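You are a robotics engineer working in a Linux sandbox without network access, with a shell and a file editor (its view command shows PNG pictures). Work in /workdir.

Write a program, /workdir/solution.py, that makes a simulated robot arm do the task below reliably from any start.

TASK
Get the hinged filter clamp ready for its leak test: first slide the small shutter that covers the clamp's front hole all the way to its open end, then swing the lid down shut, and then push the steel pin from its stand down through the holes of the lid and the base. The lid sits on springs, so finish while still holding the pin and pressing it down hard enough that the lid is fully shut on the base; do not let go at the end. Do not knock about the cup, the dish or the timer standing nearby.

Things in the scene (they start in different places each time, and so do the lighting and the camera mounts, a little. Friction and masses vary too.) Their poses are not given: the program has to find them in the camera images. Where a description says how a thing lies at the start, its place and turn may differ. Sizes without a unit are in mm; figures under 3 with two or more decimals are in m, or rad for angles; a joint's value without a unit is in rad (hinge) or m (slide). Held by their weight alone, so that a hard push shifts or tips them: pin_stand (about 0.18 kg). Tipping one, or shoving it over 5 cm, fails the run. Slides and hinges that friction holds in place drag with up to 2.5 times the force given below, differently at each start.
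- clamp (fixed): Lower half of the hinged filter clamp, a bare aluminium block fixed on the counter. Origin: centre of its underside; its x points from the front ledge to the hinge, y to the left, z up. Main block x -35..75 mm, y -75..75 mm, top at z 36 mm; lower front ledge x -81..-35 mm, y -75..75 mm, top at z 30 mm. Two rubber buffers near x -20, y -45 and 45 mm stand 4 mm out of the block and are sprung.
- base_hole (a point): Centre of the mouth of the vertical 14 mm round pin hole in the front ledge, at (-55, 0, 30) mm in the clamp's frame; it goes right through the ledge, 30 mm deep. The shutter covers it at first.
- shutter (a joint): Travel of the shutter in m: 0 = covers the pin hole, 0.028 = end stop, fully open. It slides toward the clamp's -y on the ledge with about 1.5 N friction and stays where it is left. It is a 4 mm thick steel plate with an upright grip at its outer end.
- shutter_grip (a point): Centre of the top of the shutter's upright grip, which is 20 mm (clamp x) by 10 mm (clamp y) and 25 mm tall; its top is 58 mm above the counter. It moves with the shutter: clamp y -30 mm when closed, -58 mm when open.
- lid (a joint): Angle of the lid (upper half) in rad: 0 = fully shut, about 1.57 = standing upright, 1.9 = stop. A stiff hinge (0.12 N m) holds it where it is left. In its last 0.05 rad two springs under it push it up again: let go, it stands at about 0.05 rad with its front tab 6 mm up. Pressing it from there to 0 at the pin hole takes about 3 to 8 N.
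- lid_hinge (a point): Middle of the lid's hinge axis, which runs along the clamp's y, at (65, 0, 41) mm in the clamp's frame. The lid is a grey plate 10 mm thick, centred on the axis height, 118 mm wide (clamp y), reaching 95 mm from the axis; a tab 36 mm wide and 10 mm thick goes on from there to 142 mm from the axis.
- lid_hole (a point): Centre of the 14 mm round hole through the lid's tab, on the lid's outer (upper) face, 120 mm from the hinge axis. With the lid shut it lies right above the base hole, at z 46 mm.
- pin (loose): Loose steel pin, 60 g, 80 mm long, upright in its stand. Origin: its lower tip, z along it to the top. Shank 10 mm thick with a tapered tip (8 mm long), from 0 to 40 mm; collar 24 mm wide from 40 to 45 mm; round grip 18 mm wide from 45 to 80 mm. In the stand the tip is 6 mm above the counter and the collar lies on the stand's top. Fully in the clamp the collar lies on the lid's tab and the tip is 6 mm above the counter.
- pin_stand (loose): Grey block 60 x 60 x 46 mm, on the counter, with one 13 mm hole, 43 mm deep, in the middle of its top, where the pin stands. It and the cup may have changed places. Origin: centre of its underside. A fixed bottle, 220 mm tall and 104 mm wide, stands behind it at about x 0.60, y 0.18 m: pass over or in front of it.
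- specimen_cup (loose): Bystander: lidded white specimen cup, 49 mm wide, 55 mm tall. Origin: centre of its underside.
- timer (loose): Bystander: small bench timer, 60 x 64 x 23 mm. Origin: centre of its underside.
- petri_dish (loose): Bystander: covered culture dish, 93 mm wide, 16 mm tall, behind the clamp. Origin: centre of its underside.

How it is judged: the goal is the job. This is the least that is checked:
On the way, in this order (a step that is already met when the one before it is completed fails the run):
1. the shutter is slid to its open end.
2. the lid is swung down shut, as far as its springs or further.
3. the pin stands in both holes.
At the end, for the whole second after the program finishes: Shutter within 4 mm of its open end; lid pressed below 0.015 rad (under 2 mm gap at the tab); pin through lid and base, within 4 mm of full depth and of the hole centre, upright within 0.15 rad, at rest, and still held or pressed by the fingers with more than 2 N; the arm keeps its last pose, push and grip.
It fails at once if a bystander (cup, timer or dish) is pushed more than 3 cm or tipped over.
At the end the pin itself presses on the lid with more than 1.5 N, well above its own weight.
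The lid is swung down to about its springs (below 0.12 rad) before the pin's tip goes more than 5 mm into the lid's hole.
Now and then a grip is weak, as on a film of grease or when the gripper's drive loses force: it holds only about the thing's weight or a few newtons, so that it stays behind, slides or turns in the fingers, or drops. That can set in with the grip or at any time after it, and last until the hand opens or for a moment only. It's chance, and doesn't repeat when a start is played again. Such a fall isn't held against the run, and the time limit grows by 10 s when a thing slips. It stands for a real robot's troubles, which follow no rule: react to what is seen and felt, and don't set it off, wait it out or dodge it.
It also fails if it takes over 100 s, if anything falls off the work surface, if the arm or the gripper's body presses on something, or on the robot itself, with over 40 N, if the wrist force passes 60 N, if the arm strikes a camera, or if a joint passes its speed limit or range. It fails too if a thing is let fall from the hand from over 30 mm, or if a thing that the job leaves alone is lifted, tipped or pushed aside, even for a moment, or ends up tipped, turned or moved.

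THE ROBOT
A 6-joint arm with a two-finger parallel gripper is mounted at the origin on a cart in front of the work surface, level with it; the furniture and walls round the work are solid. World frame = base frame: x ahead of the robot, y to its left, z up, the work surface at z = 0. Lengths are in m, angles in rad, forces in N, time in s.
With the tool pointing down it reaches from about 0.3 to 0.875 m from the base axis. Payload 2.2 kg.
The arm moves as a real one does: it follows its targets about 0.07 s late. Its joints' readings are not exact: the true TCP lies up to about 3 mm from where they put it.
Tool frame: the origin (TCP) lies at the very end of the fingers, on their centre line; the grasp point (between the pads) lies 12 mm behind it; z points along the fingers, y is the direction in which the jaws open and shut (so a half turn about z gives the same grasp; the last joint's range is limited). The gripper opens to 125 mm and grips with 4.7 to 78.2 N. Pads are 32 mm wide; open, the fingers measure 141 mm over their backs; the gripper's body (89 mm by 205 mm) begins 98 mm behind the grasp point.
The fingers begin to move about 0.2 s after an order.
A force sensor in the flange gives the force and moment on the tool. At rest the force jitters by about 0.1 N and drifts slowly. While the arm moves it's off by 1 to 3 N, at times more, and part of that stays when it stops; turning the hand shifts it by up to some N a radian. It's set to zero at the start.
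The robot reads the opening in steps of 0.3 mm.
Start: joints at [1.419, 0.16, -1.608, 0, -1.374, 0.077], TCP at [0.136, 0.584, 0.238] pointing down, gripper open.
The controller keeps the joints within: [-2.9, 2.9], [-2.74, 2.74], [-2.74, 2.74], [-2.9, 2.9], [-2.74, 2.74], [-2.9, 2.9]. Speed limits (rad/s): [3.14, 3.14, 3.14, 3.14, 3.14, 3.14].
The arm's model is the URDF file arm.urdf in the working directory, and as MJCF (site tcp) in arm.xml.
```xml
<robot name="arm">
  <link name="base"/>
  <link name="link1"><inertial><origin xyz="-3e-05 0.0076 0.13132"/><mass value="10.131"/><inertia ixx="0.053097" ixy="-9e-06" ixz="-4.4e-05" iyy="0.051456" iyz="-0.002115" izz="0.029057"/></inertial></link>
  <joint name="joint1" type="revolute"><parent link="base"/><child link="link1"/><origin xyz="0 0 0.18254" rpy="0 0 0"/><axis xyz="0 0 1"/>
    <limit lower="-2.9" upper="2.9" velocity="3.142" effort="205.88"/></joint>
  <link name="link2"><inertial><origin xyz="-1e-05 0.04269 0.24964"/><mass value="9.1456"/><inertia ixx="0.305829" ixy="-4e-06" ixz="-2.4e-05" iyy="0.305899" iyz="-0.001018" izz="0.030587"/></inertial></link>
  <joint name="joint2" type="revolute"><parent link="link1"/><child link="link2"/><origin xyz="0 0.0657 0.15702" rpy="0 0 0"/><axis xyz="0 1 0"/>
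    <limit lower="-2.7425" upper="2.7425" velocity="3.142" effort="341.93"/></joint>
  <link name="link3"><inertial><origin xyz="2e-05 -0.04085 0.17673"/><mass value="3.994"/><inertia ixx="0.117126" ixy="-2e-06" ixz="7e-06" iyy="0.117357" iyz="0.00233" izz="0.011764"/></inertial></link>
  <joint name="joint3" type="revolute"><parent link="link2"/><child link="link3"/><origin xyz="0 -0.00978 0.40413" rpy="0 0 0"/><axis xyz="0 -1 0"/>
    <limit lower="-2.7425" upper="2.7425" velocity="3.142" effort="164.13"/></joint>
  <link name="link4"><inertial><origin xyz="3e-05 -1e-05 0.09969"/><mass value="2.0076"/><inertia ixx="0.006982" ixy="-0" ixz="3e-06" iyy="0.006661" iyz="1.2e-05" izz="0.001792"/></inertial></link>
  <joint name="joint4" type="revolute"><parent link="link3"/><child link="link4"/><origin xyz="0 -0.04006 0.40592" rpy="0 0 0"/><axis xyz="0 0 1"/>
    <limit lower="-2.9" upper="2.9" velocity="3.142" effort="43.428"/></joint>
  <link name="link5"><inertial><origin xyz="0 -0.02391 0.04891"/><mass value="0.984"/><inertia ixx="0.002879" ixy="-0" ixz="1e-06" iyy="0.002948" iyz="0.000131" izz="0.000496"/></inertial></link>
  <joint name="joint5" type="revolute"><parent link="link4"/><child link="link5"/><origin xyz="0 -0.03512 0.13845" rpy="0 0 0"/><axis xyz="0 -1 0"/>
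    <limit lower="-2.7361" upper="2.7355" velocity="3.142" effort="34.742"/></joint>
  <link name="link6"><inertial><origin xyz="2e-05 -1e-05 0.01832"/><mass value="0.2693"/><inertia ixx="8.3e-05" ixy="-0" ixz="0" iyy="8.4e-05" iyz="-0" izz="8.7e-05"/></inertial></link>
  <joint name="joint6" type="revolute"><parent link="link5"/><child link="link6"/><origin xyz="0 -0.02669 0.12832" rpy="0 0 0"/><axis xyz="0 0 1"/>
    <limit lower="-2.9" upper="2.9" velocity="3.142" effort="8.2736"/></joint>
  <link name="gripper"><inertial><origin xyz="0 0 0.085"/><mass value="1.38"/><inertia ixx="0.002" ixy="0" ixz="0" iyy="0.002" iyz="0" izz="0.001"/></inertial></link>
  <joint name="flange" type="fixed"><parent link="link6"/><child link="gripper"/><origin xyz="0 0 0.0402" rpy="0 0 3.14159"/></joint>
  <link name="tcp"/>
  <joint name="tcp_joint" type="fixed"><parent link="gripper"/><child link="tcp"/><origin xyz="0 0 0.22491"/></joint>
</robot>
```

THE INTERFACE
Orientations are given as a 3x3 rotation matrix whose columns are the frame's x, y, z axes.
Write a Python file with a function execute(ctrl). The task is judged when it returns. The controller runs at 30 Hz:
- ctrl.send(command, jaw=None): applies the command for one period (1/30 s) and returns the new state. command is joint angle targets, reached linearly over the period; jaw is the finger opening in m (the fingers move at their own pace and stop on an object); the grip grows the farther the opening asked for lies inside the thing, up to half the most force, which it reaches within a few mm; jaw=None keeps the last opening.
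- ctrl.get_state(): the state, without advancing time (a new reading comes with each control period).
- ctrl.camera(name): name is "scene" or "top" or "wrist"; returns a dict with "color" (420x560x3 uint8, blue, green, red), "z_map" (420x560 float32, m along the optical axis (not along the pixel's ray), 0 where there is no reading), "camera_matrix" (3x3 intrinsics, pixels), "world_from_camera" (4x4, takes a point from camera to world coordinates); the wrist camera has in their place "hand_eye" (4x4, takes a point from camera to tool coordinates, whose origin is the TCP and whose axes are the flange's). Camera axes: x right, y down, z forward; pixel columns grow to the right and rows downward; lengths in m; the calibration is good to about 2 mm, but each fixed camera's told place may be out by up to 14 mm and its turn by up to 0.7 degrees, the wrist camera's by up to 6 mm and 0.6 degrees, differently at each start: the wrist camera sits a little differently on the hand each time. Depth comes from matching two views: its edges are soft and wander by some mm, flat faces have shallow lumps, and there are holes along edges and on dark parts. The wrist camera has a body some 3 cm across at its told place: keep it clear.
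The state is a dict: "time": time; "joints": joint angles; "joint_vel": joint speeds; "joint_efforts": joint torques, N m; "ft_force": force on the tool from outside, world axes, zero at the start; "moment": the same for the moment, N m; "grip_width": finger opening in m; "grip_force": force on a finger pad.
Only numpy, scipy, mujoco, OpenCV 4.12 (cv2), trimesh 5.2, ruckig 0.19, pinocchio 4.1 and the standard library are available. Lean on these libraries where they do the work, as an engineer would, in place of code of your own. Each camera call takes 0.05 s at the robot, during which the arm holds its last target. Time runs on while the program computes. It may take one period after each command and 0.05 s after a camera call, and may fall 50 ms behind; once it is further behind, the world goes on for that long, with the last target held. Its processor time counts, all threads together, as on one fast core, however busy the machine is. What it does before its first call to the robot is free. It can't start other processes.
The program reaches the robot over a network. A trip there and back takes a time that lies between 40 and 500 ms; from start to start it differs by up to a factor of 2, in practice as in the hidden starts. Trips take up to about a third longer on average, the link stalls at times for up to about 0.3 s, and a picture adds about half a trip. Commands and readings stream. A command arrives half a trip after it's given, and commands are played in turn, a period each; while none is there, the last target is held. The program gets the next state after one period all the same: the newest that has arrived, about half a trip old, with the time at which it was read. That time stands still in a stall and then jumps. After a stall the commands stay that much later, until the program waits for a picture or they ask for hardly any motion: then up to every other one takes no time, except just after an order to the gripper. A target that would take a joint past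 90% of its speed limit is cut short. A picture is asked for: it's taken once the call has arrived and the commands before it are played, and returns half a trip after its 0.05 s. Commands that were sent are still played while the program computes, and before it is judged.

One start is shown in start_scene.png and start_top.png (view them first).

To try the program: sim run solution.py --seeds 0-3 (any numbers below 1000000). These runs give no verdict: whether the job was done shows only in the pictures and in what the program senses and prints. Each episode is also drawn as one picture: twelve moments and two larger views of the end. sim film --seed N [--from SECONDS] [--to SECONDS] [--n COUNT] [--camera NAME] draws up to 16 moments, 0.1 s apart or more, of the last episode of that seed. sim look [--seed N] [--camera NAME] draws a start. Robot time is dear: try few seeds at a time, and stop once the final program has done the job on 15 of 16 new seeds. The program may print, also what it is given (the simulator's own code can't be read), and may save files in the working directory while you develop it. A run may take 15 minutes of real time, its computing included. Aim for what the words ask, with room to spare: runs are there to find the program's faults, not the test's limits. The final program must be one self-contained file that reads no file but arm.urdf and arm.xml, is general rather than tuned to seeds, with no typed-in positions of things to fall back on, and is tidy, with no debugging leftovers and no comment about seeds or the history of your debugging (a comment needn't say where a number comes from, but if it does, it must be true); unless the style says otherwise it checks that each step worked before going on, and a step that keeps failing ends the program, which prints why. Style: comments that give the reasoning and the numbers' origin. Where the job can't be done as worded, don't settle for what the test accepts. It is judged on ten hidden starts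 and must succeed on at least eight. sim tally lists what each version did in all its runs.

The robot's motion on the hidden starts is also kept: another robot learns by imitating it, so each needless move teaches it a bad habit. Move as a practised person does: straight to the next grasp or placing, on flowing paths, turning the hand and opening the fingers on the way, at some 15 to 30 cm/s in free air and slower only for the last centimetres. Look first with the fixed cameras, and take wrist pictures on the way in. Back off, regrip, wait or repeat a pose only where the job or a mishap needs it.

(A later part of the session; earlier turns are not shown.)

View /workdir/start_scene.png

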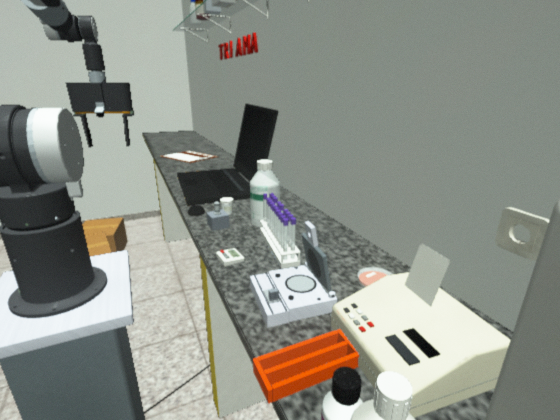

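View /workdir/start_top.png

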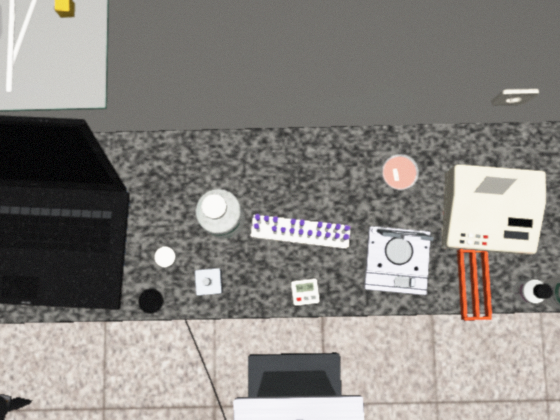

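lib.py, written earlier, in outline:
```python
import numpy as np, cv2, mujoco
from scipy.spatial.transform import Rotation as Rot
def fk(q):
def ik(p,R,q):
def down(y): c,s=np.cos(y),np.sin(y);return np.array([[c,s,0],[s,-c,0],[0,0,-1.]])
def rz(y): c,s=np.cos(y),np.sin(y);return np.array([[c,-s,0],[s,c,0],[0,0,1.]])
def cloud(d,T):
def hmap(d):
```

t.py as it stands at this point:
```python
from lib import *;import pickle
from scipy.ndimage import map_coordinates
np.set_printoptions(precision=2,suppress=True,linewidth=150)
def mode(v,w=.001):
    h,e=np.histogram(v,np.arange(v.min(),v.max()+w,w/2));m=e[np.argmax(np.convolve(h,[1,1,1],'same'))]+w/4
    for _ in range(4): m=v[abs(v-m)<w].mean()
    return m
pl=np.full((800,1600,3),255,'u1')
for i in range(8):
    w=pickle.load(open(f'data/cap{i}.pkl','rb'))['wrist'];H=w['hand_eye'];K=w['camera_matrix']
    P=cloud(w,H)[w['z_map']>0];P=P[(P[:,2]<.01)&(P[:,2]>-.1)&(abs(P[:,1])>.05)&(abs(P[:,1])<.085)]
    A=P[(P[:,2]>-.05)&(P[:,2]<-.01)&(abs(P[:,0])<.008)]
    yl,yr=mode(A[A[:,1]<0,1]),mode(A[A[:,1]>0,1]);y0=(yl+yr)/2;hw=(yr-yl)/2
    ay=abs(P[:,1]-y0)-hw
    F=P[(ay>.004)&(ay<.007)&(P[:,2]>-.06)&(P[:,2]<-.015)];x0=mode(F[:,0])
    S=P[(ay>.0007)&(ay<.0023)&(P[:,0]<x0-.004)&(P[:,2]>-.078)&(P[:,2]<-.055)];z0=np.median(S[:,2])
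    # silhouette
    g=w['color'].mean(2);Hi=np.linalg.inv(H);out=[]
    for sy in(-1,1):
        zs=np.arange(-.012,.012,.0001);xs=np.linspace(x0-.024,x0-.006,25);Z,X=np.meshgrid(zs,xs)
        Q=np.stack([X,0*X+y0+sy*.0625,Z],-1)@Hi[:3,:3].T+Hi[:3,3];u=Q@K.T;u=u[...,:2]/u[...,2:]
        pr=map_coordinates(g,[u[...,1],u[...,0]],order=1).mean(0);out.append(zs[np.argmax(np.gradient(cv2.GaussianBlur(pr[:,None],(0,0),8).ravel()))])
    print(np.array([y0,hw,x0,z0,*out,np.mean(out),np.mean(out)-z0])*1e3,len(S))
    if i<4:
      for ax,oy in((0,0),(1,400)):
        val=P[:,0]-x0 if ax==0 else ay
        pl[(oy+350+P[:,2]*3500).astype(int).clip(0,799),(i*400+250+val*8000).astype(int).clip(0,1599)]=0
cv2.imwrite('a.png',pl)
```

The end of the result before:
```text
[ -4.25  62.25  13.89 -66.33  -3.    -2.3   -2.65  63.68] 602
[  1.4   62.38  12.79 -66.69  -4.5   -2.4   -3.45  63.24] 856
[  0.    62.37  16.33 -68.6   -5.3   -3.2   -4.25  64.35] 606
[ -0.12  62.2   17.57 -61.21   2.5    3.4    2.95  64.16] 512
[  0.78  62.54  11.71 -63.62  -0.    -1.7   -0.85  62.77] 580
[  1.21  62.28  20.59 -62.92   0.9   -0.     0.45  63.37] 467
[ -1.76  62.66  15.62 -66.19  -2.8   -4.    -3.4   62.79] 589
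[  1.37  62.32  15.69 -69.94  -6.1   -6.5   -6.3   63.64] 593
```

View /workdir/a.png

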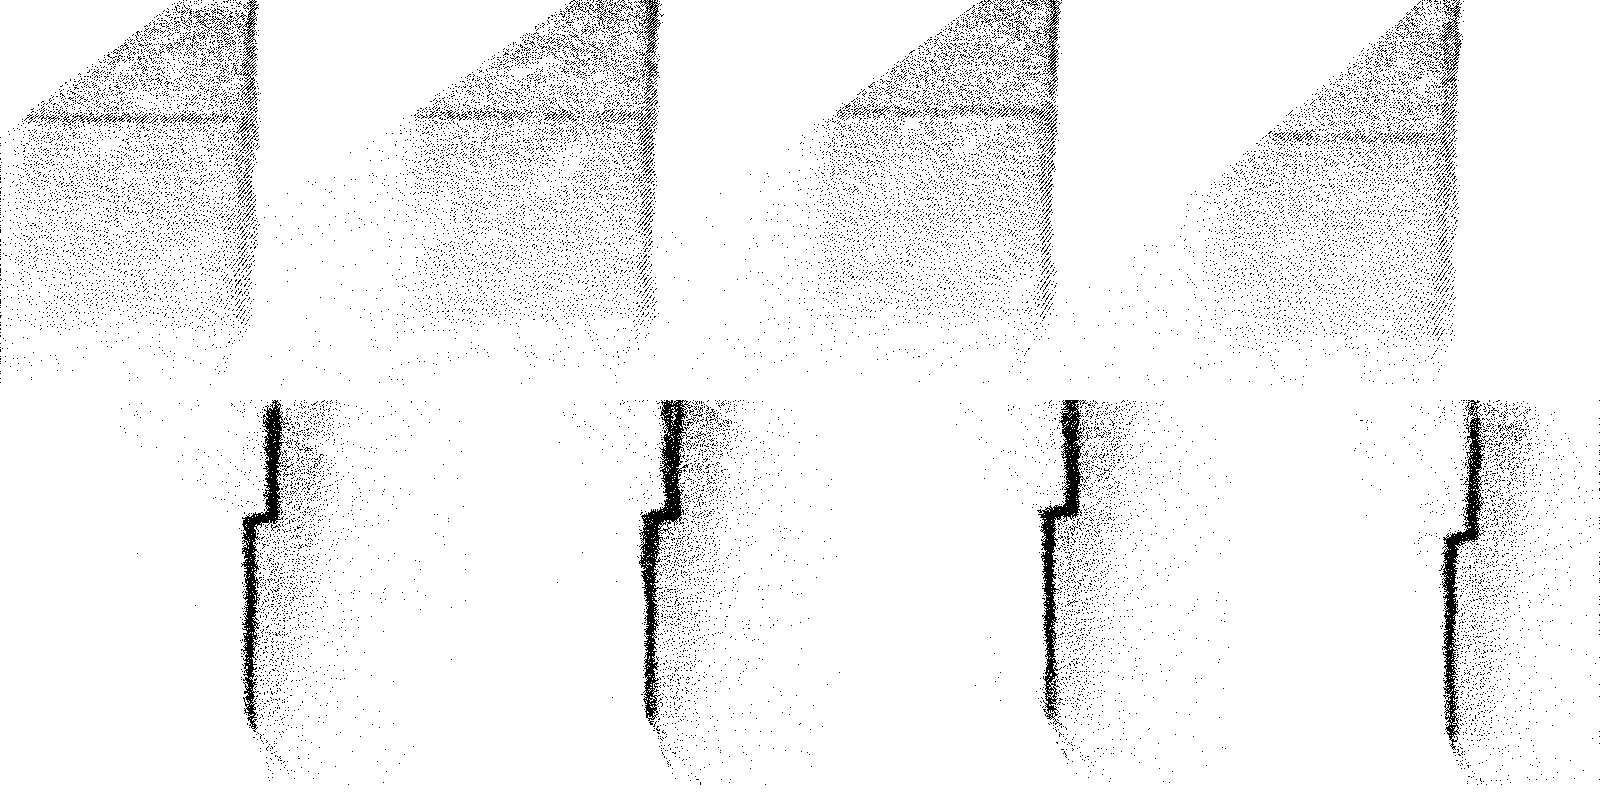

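```bash
cd /workdir; cat > solution.py <<'E'
"""Open the filter clamp's shutter, swing its lid shut and press the pin home.

The top camera finds the clamp and the pin roughly and gives a height map for planning.
The wrist camera, calibrated against the fingers, refines each place on the way in and
checks each step. Lengths are in m; sizes of things come from the task description unless
a comment says otherwise.
"""
from contextlib import suppress

import cv2
import mujoco
import numpy as np
from scipy.optimize import least_squares

DT = 1 / 30

# Clamp, in its own frame.
HOLE_X = -0.055
HINGE = np.array([0.065, 0.0, 0.041])
BUFFER_X, BUFFER_Y, BUFFER_Z = -0.020, 0.045, 0.040
GRIP_Y, GRIP_HALF, GRIP_TOP, SHUTTER_TRAVEL = -0.030, 0.005, 0.058, 0.028
LID_HALF, LID_LENGTH, LID_HOLE_R, LID_SPRUNG, LID_TOP = 0.005, 0.142, 0.120, 0.05, 0.046

# Pin, measured from its tip.
PIN_LENGTH, COLLAR_LOW, COLLAR_TOP = 0.080, 0.040, 0.045
PIN_R, COLLAR_R, SHANK_R = 0.009, 0.012, 0.005
PIN_HOME_Z = 0.006      # height of the tip, in the stand and in the clamp alike

# Hand, in the tool frame.
PAD_HALF = 0.016
FINGER = 0.008          # thickness: (141 - 125) / 2 mm
PAD_LENGTH = 0.065      # from the wrist camera's depth pictures of the pads
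BODY_Z, BODY_HALF = 0.110, (0.045, 0.103)

FAST, NEAR, CREEP = 0.28, 0.12, 0.02    # m/s: free air, close to things, into contact
TURN = 1.2                              # rad/s for turning the hand
TRIES = 3


class StepFailed(Exception):
    """A step could not be done; the message says why."""


# ---------------------------------------------------------------- geometry

def frame(origin, yaw):
    """4x4 transform of a level frame."""
    T = np.eye(4)
    T[:3, :3] = cv2.Rodrigues(np.array([0.0, 0.0, yaw]))[0]
    T[:3, 3] = origin
    return T


def apply(T, points):
    return np.asarray(points) @ T[:3, :3].T + T[:3, 3]


def heading(T):
    return np.arctan2(T[1, 0], T[0, 0])


def pose(point, yaw, tilt=0.0):
    """Hand pose: TCP, heading of the tool's x, and tilt about the jaw axis (0 = down)."""
    return np.array([*point, yaw, tilt])


def hand_frame(p):
    """4x4 transform of a hand pose. A positive tilt swings the fingers toward the heading."""
    T = frame(p[:3], p[3])
    T[:3, :3] = T[:3, :3] @ np.diag([1.0, -1.0, -1.0]) @ cv2.Rodrigues(np.array([0, p[4], 0.0]))[0]
    return T


def raised(p, dz):
    return p + [0, 0, dz, 0, 0]


def trajectory(start, legs, blend):
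    """One pose per period through legs of (pose, speed).

    The constant-speed polyline is smoothed with a Hann window `blend` seconds long, which
    ramps the speed and rounds each corner by about 0.075 * blend * (change of velocity).
    """
    poses = np.array([start] + [p for p, _ in legs])
    steps = np.diff(poses, axis=0)
    spans = np.maximum(np.linalg.norm(steps[:, :3], axis=1) / [v for _, v in legs],
                       np.abs(steps[:, 3:]).max(axis=1) / TURN)
    knots = np.r_[0, np.cumsum(spans + 1e-9)]
    window = np.hanning(round(blend / DT) + 2)[1:-1]
    times = DT * np.arange(2 - len(window), np.ceil(knots[-1] / DT) + len(window))
    return np.column_stack([np.convolve(np.interp(times, knots, c), window / window.sum(), "valid")
                            for c in poses.T])


def peak(values, width=0.001):
    """Centre of the densest cluster of values: a face's place, ignoring smeared edges."""
    if len(values) < 20:
        raise StepFailed("too few depth readings on a face that should be in view")
    counts, edges = np.histogram(values, np.arange(values.min(), values.max() + width, width / 2))
    centre = edges[np.argmax(np.convolve(counts, np.ones(3))[1:-1])] + width / 4
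    for _ in range(4):
        centre = values[np.abs(values - centre) < 1.5 * width].mean()
    return centre


# ---------------------------------------------------------------- pictures

class View:
    """A colour and depth picture placed in the world."""

    def __init__(self, picture, world_from_camera):
        self.grey = cv2.cvtColor(picture["color"], cv2.COLOR_BGR2GRAY).astype(np.float32)
        self.K = picture["camera_matrix"]
        self.T = world_from_camera
        v, u = np.nonzero(picture["z_map"])
        z = picture["z_map"][v, u]
        self.points = apply(self.T, np.column_stack([(u - self.K[0, 2]) / self.K[0, 0] * z,
                                                     (v - self.K[1, 2]) / self.K[1, 1] * z, z]))

    def level(self, pivot):
        """Turn the view about `pivot` until the counter is level; note the counter's height.

        The counter is the densest layer within 3 cm of z = 0.
        """
        low = self.points[::11]
        low = low[np.abs(low[:, 2]) < 0.03]
        A = np.column_stack([low[:, :2] - pivot[:2], np.ones(len(low))])
        plane = np.array([0, 0, peak(low[:, 2], 0.003)])
        for band in (0.008, 0.005, 0.004, 0.003):
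            near = np.abs(A @ plane - low[:, 2]) < band
            plane = np.linalg.lstsq(A[near], low[near, 2], rcond=None)[0]
        turn = np.eye(4)
        turn[:3, :3] = cv2.Rodrigues(np.array([-plane[1], plane[0], 0.0]))[0]
        turn[:3, 3] = pivot - turn[:3, :3] @ pivot
        self.T, self.points, self.counter = turn @ self.T, apply(turn, self.points), plane[2]

    def seen_from(self, T):
        return apply(np.linalg.inv(T), self.points)

    def patch(self, T, half, step):
        """Grey picture of the xy plane of frame T (rows along x) and its cells' coordinates."""
        ticks = np.arange(-half, half + step / 2, step)
        H = self.K @ (np.linalg.inv(self.T) @ T)[:3, [0, 1, 3]] @ [[0, step, -half],
                                                                  [step, 0, -half], [0, 0, 1]]
        return cv2.warpPerspective(self.grey, H, (len(ticks),) * 2,
                                   flags=cv2.INTER_LINEAR | cv2.WARP_INVERSE_MAP), ticks

    def circle(self, T, radius, reach):
        """Centre of the round edge in the xy plane of T, within `reach` of its origin.

        Colour edges are used because depth edges wander.
        """
        step = 0.0002
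        image, ticks = self.patch(T, radius + reach + 0.002, step)
        image = cv2.GaussianBlur(image, (0, 0), 1.5)
        gx, gy = np.gradient(image)
        n = round(reach / step)
        first = len(ticks) // 2 - n
        score = np.zeros((2 * n + 1,) * 2)
        for a in np.linspace(0, 2 * np.pi, 72, endpoint=False):
            i, j = first + round(radius * np.cos(a) / step), first + round(radius * np.sin(a) / step)
            cells = np.s_[i:i + 2 * n + 1, j:j + 2 * n + 1]
            # The root keeps one strong arc from outvoting a faint but complete ring.
            score += np.sqrt(np.abs(gx[cells] * np.cos(a) + gy[cells] * np.sin(a)))
        i, j = np.unravel_index(score.argmax(), score.shape)
        return apply(T, [ticks[first + i], ticks[first + j], 0])


class HeightMap:
    """Heights above the counter as the top camera sees them."""

    CELL = 0.004
    LOW, HIGH = np.array([0.30, -0.70]), np.array([0.82, 0.70])     # the arm's reach ahead

    def __init__(self, picture):
        view = View(picture, picture["world_from_camera"])
        xy, z = view.points[:, :2], view.points[:, 2]
        view.points = view.points[(xy > self.LOW).all(1) & (xy < self.HIGH).all(1) & (z < 0.5)]
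        view.level(np.r_[(self.LOW + self.HIGH) / 2, 0])
        shape = np.round((self.HIGH - self.LOW) / self.CELL).astype(int)
        cells = np.clip((view.points[:, :2] - self.LOW) // self.CELL, 0, shape - 1).astype(int)
        z = np.full(shape, -1, np.float32)
        np.maximum.at(z, tuple(cells.T), view.points[:, 2] - view.counter)
        self.z = np.where(z > -1, z, cv2.dilate(z, np.ones((3, 3))))
        self.xy = self.LOW + (np.moveaxis(np.indices(shape), 0, -1) + 0.5) * self.CELL

    @staticmethod
    def _share(mask, region):
        """For each cell, the share of `region` around it in which `mask` holds."""
        return cv2.filter2D(mask.astype(np.float32), -1, (region / region.sum()).astype(np.float32),
                            borderType=cv2.BORDER_CONSTANT)

    def _best(self, score):
        cell = np.unravel_index(score.argmax(), score.shape)
        return score[cell], self.xy[cell]

    def find_clamp(self):
        """The clamp's frame: a slab 30 to 36 mm high, bare counter round it, a raised lid."""
        slab, bare = (self.z > 0.022) & (self.z < 0.048), self.z < 0.014
        tall = cv2.dilate((self.z > 0.11).astype(np.uint8), np.ones((11, 3)))
        gx, gy = np.mgrid[-30:31, -30:31] * self.CELL
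        best = (0, None, 0)
        for yaw in np.arange(-0.9, 0.91, 0.06):     # any turn that leaves its front to the robot
            x, y = np.cos(yaw) * gx + np.sin(yaw) * gy, np.abs(np.cos(yaw) * gy - np.sin(yaw) * gx)
            top = (x > -0.081) & (x < 0.045) & (y < 0.075)
            rim = (x > -0.096) & (x < 0.045) & (y < 0.090) & ~top
            lid = (np.abs(x - 0.078) < 0.006) & (y < 0.045)
            score, xy = self._best(self._share(slab, top) + self._share(bare, rim)
                                   + self._share(tall, lid))
            if score > best[0]:
                best = (score, xy, yaw)
        if best[0] < 2.4:                           # of 3
            raise StepFailed("the top camera does not show the clamp with its lid up")
        return frame([*best[1], 0], best[2])

    def find_stand(self):
        """Place of the pin in its stand: a peak on a block 46 mm high with lower ground round it."""
        r = np.hypot(*np.mgrid[-12:13, -12:13]) * self.CELL
        score, xy = self._best(self._share((self.z > 0.062) & (self.z < 0.1), r < 0.007)
                               + self._share(np.abs(self.z - 0.046) < 0.01, (r > 0.016) & (r < 0.028))
                               + self._share(self.z < 0.03, (r > 0.042) & (r < 0.049)))
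        if score < 2.3:                             # of 3
            raise StepFailed("the top camera does not show the pin in its stand")
        return xy

    def cut(self, T, half_x, half_y, height):
        """Lower a rectangle round frame T to `height`: what stood there has been moved."""
        local = np.abs((self.xy - T[:2, 3]) @ T[:2, :2])
        inside = (local[..., 0] < half_x) & (local[..., 1] < half_y)
        self.z[inside] = np.minimum(self.z[inside], height)

    def clearance(self, poses, hang=0.0):
        """Least distance from the hand to the scene over some poses.

        The hand is two boxes: its body, and its fingers with `hang` of pin below them.
        """
        high = self.z > 0.012
        scene = np.column_stack([self.xy[high], self.z[high]])[::2]
        least = 0.1
        for p in poses:
            near = scene[(np.abs(scene[:, :2] - p[:2]) < 0.22).all(1) & (scene[:, 2] > p[2] - hang - 0.04)]
            T = hand_frame(p)
            x, y, z = ((near - p[:3]) @ T[:3, :3]).T
            for half, end in ((BODY_HALF, -BODY_Z), ((PAD_HALF, 0.03), hang)):
                gap = np.maximum([np.abs(x) - half[0], np.abs(y) - half[1], z - end], 0)
                least = np.linalg.norm(gap, axis=0).min(initial=least)
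        return least

    def route(self, start, goal, hang=0.0):
        """Legs of the least bowed arc that keeps the hand 3 cm clear, or as clear as its ends.

        Arcs may bow upward, toward the robot, or away from it where the straight line would
        pass inside the arm's 0.3 m inner reach.
        """
        s = np.linspace(0, 1, 17)[1:, None]
        need = min(0.03, self.clearance([start, goal], hang) - 0.003)
        bows = [(dx, dz) for dx in (0, 0.03, 0.06, -0.03, -0.06, -0.09, -0.12)
                for dz in (0, 0.02, 0.05, 0.09, 0.14)]
        for dx, dz in sorted(bows, key=lambda b: abs(b[0]) + 1.5 * b[1]):
            arc = start + s * (goal - start) + 4 * s * (1 - s) * [dx, 0, dz, 0, 0]
            if np.hypot(*arc[:, :2].T).min() > 0.34 and self.clearance(arc, hang) >= need:
                return [(p, FAST) for p in arc]
        raise StepFailed("no clear path for the hand")


def calibrate_wrist(picture, opening):
    """Hand-eye transform shifted so that the open fingers appear where they really are.

    The told one may be 6 mm out, and the pin has only 2 mm of play. The pads' faces give y,
    the fingers' front faces x, and the 3 mm step at the top of the pads z.
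    """
    x, y, z = View(picture, picture["hand_eye"]).points.T
    fingers = (z > -0.08) & (z < -0.012) & (np.abs(np.abs(y) - opening / 2) < 0.02)
    x, y, z = x[fingers], y[fingers], z[fingers]
    pads = (z > -0.05) & (np.abs(x) < 0.008)
    left, right = peak(y[pads & (y < 0)]), peak(y[pads & (y > 0)])
    middle = (left + right) / 2
    behind = np.abs(y - middle) - (right - left) / 2
    front = peak(x[(behind > 0.004) & (behind < 0.007) & (z > -0.06)])
    step = peak(z[(behind > 0.0007) & (behind < 0.0023) & (x < front - 0.004) & (z < -0.055)])
    error = np.array([front - PAD_HALF, middle, step + PAD_LENGTH])
    if np.abs(error).max() > 0.012:
        raise StepFailed("the wrist camera does not show the fingers where they should be")
    return frame(-error, 0) @ picture["hand_eye"]


def refine_clamp(view, rough):
    """The clamp's frame from its two black buffers on the bright block."""
    plane = frame(apply(rough, [BUFFER_X, 0, BUFFER_Z + view.counter]), heading(rough))
    step = 0.0005
    image, ticks = view.patch(plane, 0.085, step)
    block = np.median(image[np.ix_(np.abs(ticks) < 0.02, np.abs(ticks) < 0.05)])
    _, _, stats, centres = cv2.connectedComponentsWithStats((image < 0.55 * block).astype(np.uint8))
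    size = stats[:, 2:4] * step                     # the buffers measure about 12 mm in the picture
    round_ = (np.abs(size - 0.012) < 0.004).all(1) & (stats[:, 4] > 0.65 * stats[:, 2] * stats[:, 3])
    spots = ticks[0] + centres[round_, ::-1] * step
    pairs = [(a, b) for a in spots for b in spots
             if a[1] > b[1] and abs(np.linalg.norm(a - b) - 2 * BUFFER_Y) < 0.004
             and np.linalg.norm(a + b) / 2 < 0.035 and abs(a[0] - b[0]) < 0.025]
    if not pairs:
        raise StepFailed("the wrist camera does not show the clamp's buffers")
    a, b = min(pairs, key=lambda pair: np.linalg.norm(pair[0] + pair[1]))
    middle = frame([*(a + b) / 2, 0], np.arctan2(b[0] - a[0], a[1] - b[1]))
    return plane @ middle @ frame([-BUFFER_X, 0, -BUFFER_Z], 0)


def lid_angle(view, clamp):
    """The lid's angle, from the face of its plate that is turned to the camera."""
    x, y, z = (view.seen_from(clamp) - HINGE).T
    r = np.hypot(x, z)
    plate = (np.abs(y) > 0.022) & (np.abs(y) < 0.052) & (r > 0.05) & (r < 0.088) & (z > 0)
    angle = peak(np.arctan2(z[plate], -x[plate]), 0.015)
    cx, _, cz = apply(np.linalg.inv(clamp), view.T[:3, 3]) - HINGE
    outer_face = np.arctan2(cz, -cx) > angle
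    return angle + (-1 if outer_face else 1) * LID_HALF / np.median(r[plate])


def shutter_travel(view, clamp):
    """The shutter's travel, from the top of its grip; the fingers beside it are left out."""
    x, y, z = view.seen_from(clamp).T
    top = (np.abs(x - HOLE_X) < 0.008) & (np.abs(z - GRIP_TOP) < 0.002) & (y < -0.015) & (y > -0.075)
    if top.sum() < 30:
        raise StepFailed("the wrist camera does not show the shutter's grip")
    return GRIP_Y - np.median(y[top])


def standing_pin(view, xy):
    """Tip of a pin that stands in a hole within 3 cm of xy, or None."""
    offset = view.points - [*xy, view.counter + PIN_HOME_Z + PIN_LENGTH]
    top = view.points[(np.hypot(*offset[:, :2].T) < 0.03) & (np.abs(offset[:, 2] - 0.003) < 0.008)]
    if len(top) < 150:
        return None
    z = peak(top[:, 2])
    rough = np.median(top[np.abs(top[:, 2] - z) < 0.0015], axis=0)
    return view.circle(frame([*rough[:2], z], 0), PIN_R, 0.003) - [0, 0, PIN_LENGTH]


def pin_in_hand(view, hand):
    """Tip (tool frame) and lean about the jaw axis of the held pin, or None if it isn't seen.

    The pads centre it in y. Its grip and collar are fitted to the depth points between them.
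    """
    points = view.seen_from(hand)
    x, y, z = points.T
    points = points[(np.abs(y) < 0.005) & (np.abs(x) < 0.04) & (z > -0.045) & (z < 0.042)]
    core = points[points[:, 2] < 0.003]
    if len(core) < 100:
        return None

    def misfit(fit):
        dx, dz, lean = points[:, 0] - fit[0], points[:, 2] - fit[1], fit[2]
        along = dx * np.sin(lean) + dz * np.cos(lean)           # down from the pin's top
        r = np.hypot(dx * np.cos(lean) - dz * np.sin(lean), points[:, 1])
        collar = PIN_LENGTH - COLLAR_TOP
        return np.minimum(np.max([r - PIN_R, -along, along - collar - 0.002], axis=0),
                          np.max([r - COLLAR_R, collar - along, along - collar - 0.005], axis=0))

    top_z = peak(core[:, 2])
    top_x = np.median(core[np.abs(core[:, 2] - top_z) < 0.002, 0])
    fit = least_squares(misfit, [top_x, top_z, 0], loss="cauchy", f_scale=0.0004,
                        x_scale=[0.001, 0.001, 0.03], max_nfev=20).x
    axis = np.array([np.sin(fit[2]), 0, np.cos(fit[2])])
    return np.array([fit[0], 0, fit[1]]) + PIN_LENGTH * axis, fit[2]


# ---------------------------------------------------------------- the arm

class Arm:
    """Cartesian moves, the force sense and the wrist camera."""

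    def __init__(self, ctrl):
        self.model = mujoco.MjModel.from_xml_path("arm.xml")
        self.data = mujoco.MjData(self.model)
        self.ctrl = ctrl
        self.state = ctrl.get_state()
        self.joints = np.array(self.state["joints"])
        T = self.forward(self.joints)
        self.pose = pose(T[:3, 3], heading(T))
        self.forces = [self.state["ft_force"]]
        self.hand_eye = calibrate_wrist(ctrl.camera("wrist"), self.state["grip_width"])

    def forward(self, joints):
        self.data.qpos[:] = joints
        mujoco.mj_kinematics(self.model, self.data)
        T = np.eye(4)
        T[:3, :3], T[:3, 3] = self.data.site_xmat[0].reshape(3, 3), self.data.site_xpos[0]
        return T

    def inverse(self, p, joints):
        """Joint angles for a pose, by Newton steps from `joints`; None if out of reach."""
        goal, J = hand_frame(p), np.zeros((6, 6))
        for _ in range(40):
            T = self.forward(joints)
            error = np.r_[goal[:3, 3] - T[:3, 3], cv2.Rodrigues(goal[:3, :3] @ T[:3, :3].T)[0].ravel()]
            if np.abs(error).max() < 2e-5:
                return joints if (np.abs(joints) < self.model.jnt_range[:, 1] - 0.05).all() else None
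            mujoco.mj_comPos(self.model, self.data)
            mujoco.mj_jacSite(self.model, self.data, J[:3], J[3:], 0)
            joints = joints + np.clip(np.linalg.solve(J, error), -0.3, 0.3)
        return None

    def send(self, p, jaw=None):
        joints = self.inverse(p, self.joints)
        if joints is None:
            raise StepFailed("a pose is out of the arm's reach")
        self.pose, self.joints = p, joints
        self.state = self.ctrl.send(joints, jaw)
        self.forces = self.forces[-2:] + [self.state["ft_force"]]

    @property
    def force(self):
        """Force on the tool, averaged over three periods."""
        return np.mean(self.forces, axis=0)

    @property
    def hand(self):
        """The tool frame as last reported."""
        return self.forward(self.state["joints"])

    def move(self, legs, jaw=None, stop=None, blend=0.45):
        """Flow through the legs. Returns False if stop() cut the move short.

        jaw is an opening, or a function of the pose that gives one.
        """
        for p in trajectory(self.pose, legs, blend):
            self.send(p, jaw(p) if callable(jaw) else jaw)
            if stop and stop():
                return False
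        return True

    def wait(self, done, limit, jaw=None):
        """Hold still until done() or for `limit` seconds; returns done()."""
        for _ in range(round(limit / DT)):
            self.send(self.pose, jaw)
            if done():
                return True
        return False

    def look(self):
        """Wrist picture, levelled about the fingertips, where the calibration is exact."""
        picture = self.ctrl.camera("wrist")
        self.state = self.ctrl.get_state()
        self.forces = [self.state["ft_force"]]
        view = View(picture, self.hand @ self.hand_eye)
        view.level(self.hand[:3, 3])
        return view

    def press(self, direction, zero, target, reach):
        """Advance until the push settles at `target` N; False if `reach` is used up first."""
        start, travel, steady = self.pose, 0.0, 0
        for _ in range(round(5 / DT)):
            lack = target + (self.force - zero) @ direction
            steady = steady + 1 if abs(lack) < 0.2 * target else 0
            if steady >= 4:
                return True
            travel += np.clip(lack * 0.0003, -0.005, 0.005) * DT
            if travel > reach:
                break
            self.send(start + np.r_[direction, 0, 0] * travel)
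        return False


# ---------------------------------------------------------------- the job

class Job:
    def __init__(self, ctrl):
        self.arm = Arm(ctrl)
        self.map = HeightMap(ctrl.camera("top"))
        self.clamp = self.map.find_clamp()
        self.stand = self.map.find_stand()

    def at(self, x, y, z):
        """Hand pose at a point of the clamp's frame, jaws along the clamp's y."""
        return pose(apply(self.clamp, [x, y, z]), heading(self.clamp))

    def open_shutter(self):
        """Push the grip to its end stop with the side of the shut fingers."""
        arm = self.arm
        arm.move(self.map.route(arm.pose, self.at(HOLE_X, -0.008, 0.11)), jaw=0.0, blend=0.7)
        view = arm.look()
        self.clamp = refine_clamp(view, self.clamp)
        self.lid = lid_angle(view, self.clamp)
        travel = shutter_travel(view, self.clamp)
        print("clamp", self.clamp[:3, 3], heading(self.clamp), "lid", self.lid, "shutter", travel)
        zero = arm.force
        touch = GRIP_Y + GRIP_HALF + FINGER
        z = 0.042
        end = touch - SHUTTER_TRAVEL
        arm.move([(self.at(HOLE_X, touch - travel + 0.008, 0.07), NEAR),
                  (self.at(HOLE_X, touch - travel + 0.006, z), NEAR),
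                  (self.at(HOLE_X, end + 0.004, z), 0.06),
                  (self.at(HOLE_X, end + 0.001, z), CREEP)], blend=0.3)
        felt = arm.press(-self.clamp[:3, 1], zero, 9.0, 0.006)
        print("felt", felt, apply(np.linalg.inv(self.clamp), arm.hand[:3, 3]), arm.force - zero,
              shutter_travel(arm.look(), self.clamp))

    def on_lid(self, angle, radius):
        """Pose that sets the fingertips' front edge on the lid's outer face."""
        c, s = np.cos(angle), np.sin(angle)
        return self.at(*HINGE + [-radius * c + LID_HALF * s + PAD_HALF, 0, radius * s + LID_HALF * c])

    def shut_lid(self):
        arm = self.arm
        radius = 0.105
        here = apply(np.linalg.inv(self.clamp), arm.pose[:3])
        top_x, top_z = HINGE[0] - LID_LENGTH * np.cos(self.lid), HINGE[2] + LID_LENGTH * np.sin(self.lid)
        behind = top_x + LID_HALF + PAD_HALF + 0.016
        legs = [(self.at(here[0], here[1] + 0.006, 0.07), NEAR),
                (self.at(min(top_x, HINGE[0]) - 0.055, -0.015, top_z + 0.018), FAST),
                (self.at(behind - 0.008, 0, top_z + 0.024), FAST),
                (self.at(behind + 0.004, 0, top_z - 0.004), 0.2),
                (self.at(behind - 0.006, 0, HINGE[2] + radius + 0.004), 0.18)]
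        legs += [(self.on_lid(a, radius), 0.15) for a in np.linspace(min(self.lid, np.pi / 2), 0.2, 14)]
        legs += [(self.on_lid(0.025, radius), 0.06)]
        zero = arm.force
        arm.move(legs, blend=0.35)
        view = arm.look()
        print("lid", lid_angle(view, self.clamp), arm.force - zero, view.counter)
        self.map.cut(self.clamp @ frame([0.04, 0, 0], 0), 0.11, 0.085, GRIP_TOP)

    def grasp_yaw(self, point):
        """Heading nearest the clamp's at which the hand's body clears the bottle by 3 cm."""
        turns = sorted(np.arange(-1.6, 1.61, 0.1), key=abs)
        room = [min(self.map.clearance([pose(point, heading(self.clamp) + t)], -0.05), 0.03) for t in turns]
        print("room", max(room), turns[np.argmax(room)])
        return heading(self.clamp) + turns[np.argmax(room)]

    def take_pin(self):
        arm = self.arm
        self.map.cut(frame([*self.stand, 0], 0), 0.03, 0.03, 0.046)
        yaw = self.grasp_yaw([*self.stand, PIN_HOME_Z + COLLAR_TOP])
        hover = pose([*self.stand, 0.125], yaw)
        up = raised(arm.pose, 0.05)
        arm.move([(up, 0.2)] + self.map.route(up, hover), jaw=lambda p: 0.045 if p[2] > 0.07 else None, blend=0.55)
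        view = arm.look()
        tip = standing_pin(view, self.stand)
        print("pin", tip, view.counter, self.stand)
        zero = arm.force
        grasp = pose(tip + [0, 0, COLLAR_TOP], yaw)
        arm.move([(raised(grasp, 0.045), NEAR), (raised(grasp, 0.008), 0.08), (raised(grasp, 0.002), 0.03)], jaw=0.0205, blend=0.3)
        felt = arm.press(np.array([0, 0, -1.0]), zero, 4.0, 0.005)
        print("collar", felt, arm.hand[:3, 3] - grasp[:3], arm.force - zero)
        arm.wait(lambda: arm.state["grip_force"] > 25, 1.2, jaw=0.010)
        print("grip", arm.state["grip_width"], arm.state["grip_force"], arm.force - zero)
        arm.move([(raised(grasp, 0.03), NEAR), (raised(grasp, 0.085), 0.2)], blend=0.35)
        view = arm.look()
        print("held", pin_in_hand(view, arm.hand))

    def insert_pin(self):
        arm = self.arm
        arm.move(self.map.route(arm.pose, self.at(HOLE_X, 0, 0.136), hang=COLLAR_TOP), blend=0.6)
        view = arm.look()
        tip, lean = pin_in_hand(view, arm.hand)
        angle = lid_angle(view, self.clamp)
        mouth = apply(self.clamp, [HOLE_X, 0, LID_TOP + LID_HOLE_R * angle])
        hole = view.circle(frame(mouth, 0), 0.007, 0.004)
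        print("held", tip, lean, "lid", angle, "hole", apply(np.linalg.inv(self.clamp), hole), view.counter)
        zero = arm.force
        over = self.at(HOLE_X, 0, 0)
        over[:3] -= hand_frame(over)[:3, :3] @ tip
        arm.move([(raised(over, 0.062), NEAR), (raised(over, 0.042), 0.035), (raised(over, 0.014), 0.06),
                  (raised(over, 0.007), CREEP)], blend=0.3, stop=lambda: np.linalg.norm(arm.force - zero) > 15)
        felt = arm.press(np.array([0, 0, -1.0]), zero, 16.0, 0.008)
        view = arm.look()
        print("in", felt, arm.hand[:3, 3] - over[:3], arm.force - zero, lid_angle(view, self.clamp), pin_in_hand(view, arm.hand))


def execute(ctrl):
    try:
        job = Job(ctrl)
        job.open_shutter()
        job.shut_lid()
        job.take_pin()
        job.insert_pin()
    except StepFailed as reason:
        print(f"Stopped: {reason}.")
E
cat > hook.py <<'E'


_execute = execute
def execute(ctrl):
    import pickle, os, traceback
    np.set_printoptions(precision=4, suppress=True, linewidth=160)
    log, pics = [], []
    class C:
        def get_state(s): return ctrl.get_state()
        def send(s, q, jaw=None):
            st = ctrl.send(q, jaw); log.append((q, jaw, st)); return st
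        def camera(s, n):
            p = ctrl.camera(n); pics.append((n, p, ctrl.get_state())); return p
    try: _execute(C())
    except Exception: traceback.print_exc(file=__import__('sys').stdout)
    C().camera('wrist')
    name = 'data/r%s.pkl' % os.urandom(2).hex()
    pickle.dump((log, pics), open(name, 'wb')); print(name)
E
cat > t.py <<'E'
from solution import *;import pickle,time
np.set_printoptions(precision=4,suppress=True,linewidth=150)
for i in range(8):
    d=pickle.load(open(f'data/cap{i}.pkl','rb'));t=time.process_time()
    he=calibrate_wrist(d['wrist'],.125);t1=time.process_time();m=HeightMap(d['top']);c=m.find_clamp();s=m.find_stand();t2=time.process_time()
    j=Job.__new__(Job);j.map=m;j.clamp=c
    r=m.route(pose([.136,.584,.238],1.34),j.at(HOLE_X,0,.11));t3=time.process_time()
    m.cut(frame([*s,0],0),.03,.03,.046);m.cut(c @ frame([0.04, 0, 0], 0), 0.11, 0.085, GRIP_TOP);y=j.grasp_yaw([*s,.051])
    r2=m.route(pose([*s,.136],y),j.at(HOLE_X,0,.136),.045);t4=time.process_time()
    r3=m.route(j.at(-.02,0,.1),pose([*s,.125],y))
    print((he-d['wrist']['hand_eye'])[:3,3],c[:2,3],round(heading(c),2),s,r[7][0][:3],r2[7][0][:3],r3[7][0][:3],np.diff([t,t1,t2,t3,t4]))
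top,c,s,log,pics=pickle.load(open('data/ex1.pkl','rb'))
import lib
for k,(a,s0,b,s1,q) in enumerate(pics[:3]):
    T=lib.fk(s1['joints']);v=View(b,T@b['hand_eye']);v.level(T[:3,3])
    if k==0: print(standing_pin(v,s[1:3]),v.counter)
    else:
        C=refine_clamp(v,frame([c[1],c[2],0],c[3]));print(C[:3,3],heading(C),lid_angle(v,C),shutter_travel(v,C))
E
python t.py
```

```text
room 0.03 -0.5999999999999992
[0.0022 0.0042 0.0012] [ 0.478 -0.206] 0.3 [0.49  0.286] [0.3107 0.1809 0.174 ] [0.4577 0.0319 0.136 ] [0.4744 0.037  0.1125] [0.0207 0.6603 0.0056 0.0241]
room 0.03 1.3322676295501878e-15
[ 0.0032 -0.0014  0.0018] [ 0.522 -0.258] -0.36 [0.454 0.19 ] [0.3033 0.1727 0.174 ] [ 0.4623 -0.0243  0.136 ] [ 0.4486 -0.0305  0.1125] [0.0189 0.6596 0.0054 0.0237]
room 0.03 1.3322676295501878e-15
[-0.0003 -0.      0.0034] [ 0.482 -0.262] 0.06 [0.454 0.098] [0.3115 0.1594 0.174 ] [ 0.4405 -0.0836  0.136 ] [ 0.458  -0.0826  0.1125] [0.0397 0.659  0.0055 0.0242]
room 0.03 1.3322676295501878e-15
[-0.0015  0.0001 -0.0041] [ 0.55 -0.25] -0.24 [0.522 0.354] [0.3163 0.1735 0.174 ] [0.4493 0.0585 0.156 ] [0.4063 0.0544 0.1125] [0.0328 0.66   0.0053 0.0641]
room 0.03 -0.5999999999999992
[ 0.0043 -0.0008 -0.0014] [ 0.482 -0.242] -0.24 [0.554 0.29 ] [0.3123 0.1775 0.174 ] [0.4313 0.0305 0.156 ] [0.4183 0.0264 0.1125] [0.0109 0.652  0.0053 0.066 ]
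room 0.03 0.10000000000000142
[-0.0046 -0.0012 -0.0022] [ 0.51 -0.23] -0.12 [0.478 0.054] [0.2957 0.1803 0.174 ] [ 0.4667 -0.0847  0.136 ] [ 0.4541 -0.0868  0.1125] [0.0573 0.6494 0.0051 0.0235]
room 0.018907205759887705 0.10000000000000142
[0.0004 0.0018 0.001 ] [ 0.47 -0.25] -0.12 [0.49  0.174] [0.3057 0.1703 0.174 ] [ 0.4527 -0.0347  0.156 ] [ 0.4701 -0.0368  0.1125] [0.0177 0.6494 0.0049 0.0256]
room 0.03 1.3322676295501878e-15
[ 0.0004 -0.0014  0.0047] [ 0.474 -0.262] -0.06 [0.43 0.03] [0.3075 0.1626 0.174 ] [ 0.4245 -0.1144  0.136 ] [ 0.442  -0.1154  0.1125] [0.0211 0.6414 0.0052 0.0229]
[0.5344 0.2852 0.0044] -0.0017278721580208738
[ 0.4685 -0.2461 -0.0019] -0.24944964144413456 1.6726816666396092 0.0012175759655329438
[ 0.4683 -0.2461 -0.0017] -0.2501541448108354 1.6712102969600797 0.0013704258855922191
```

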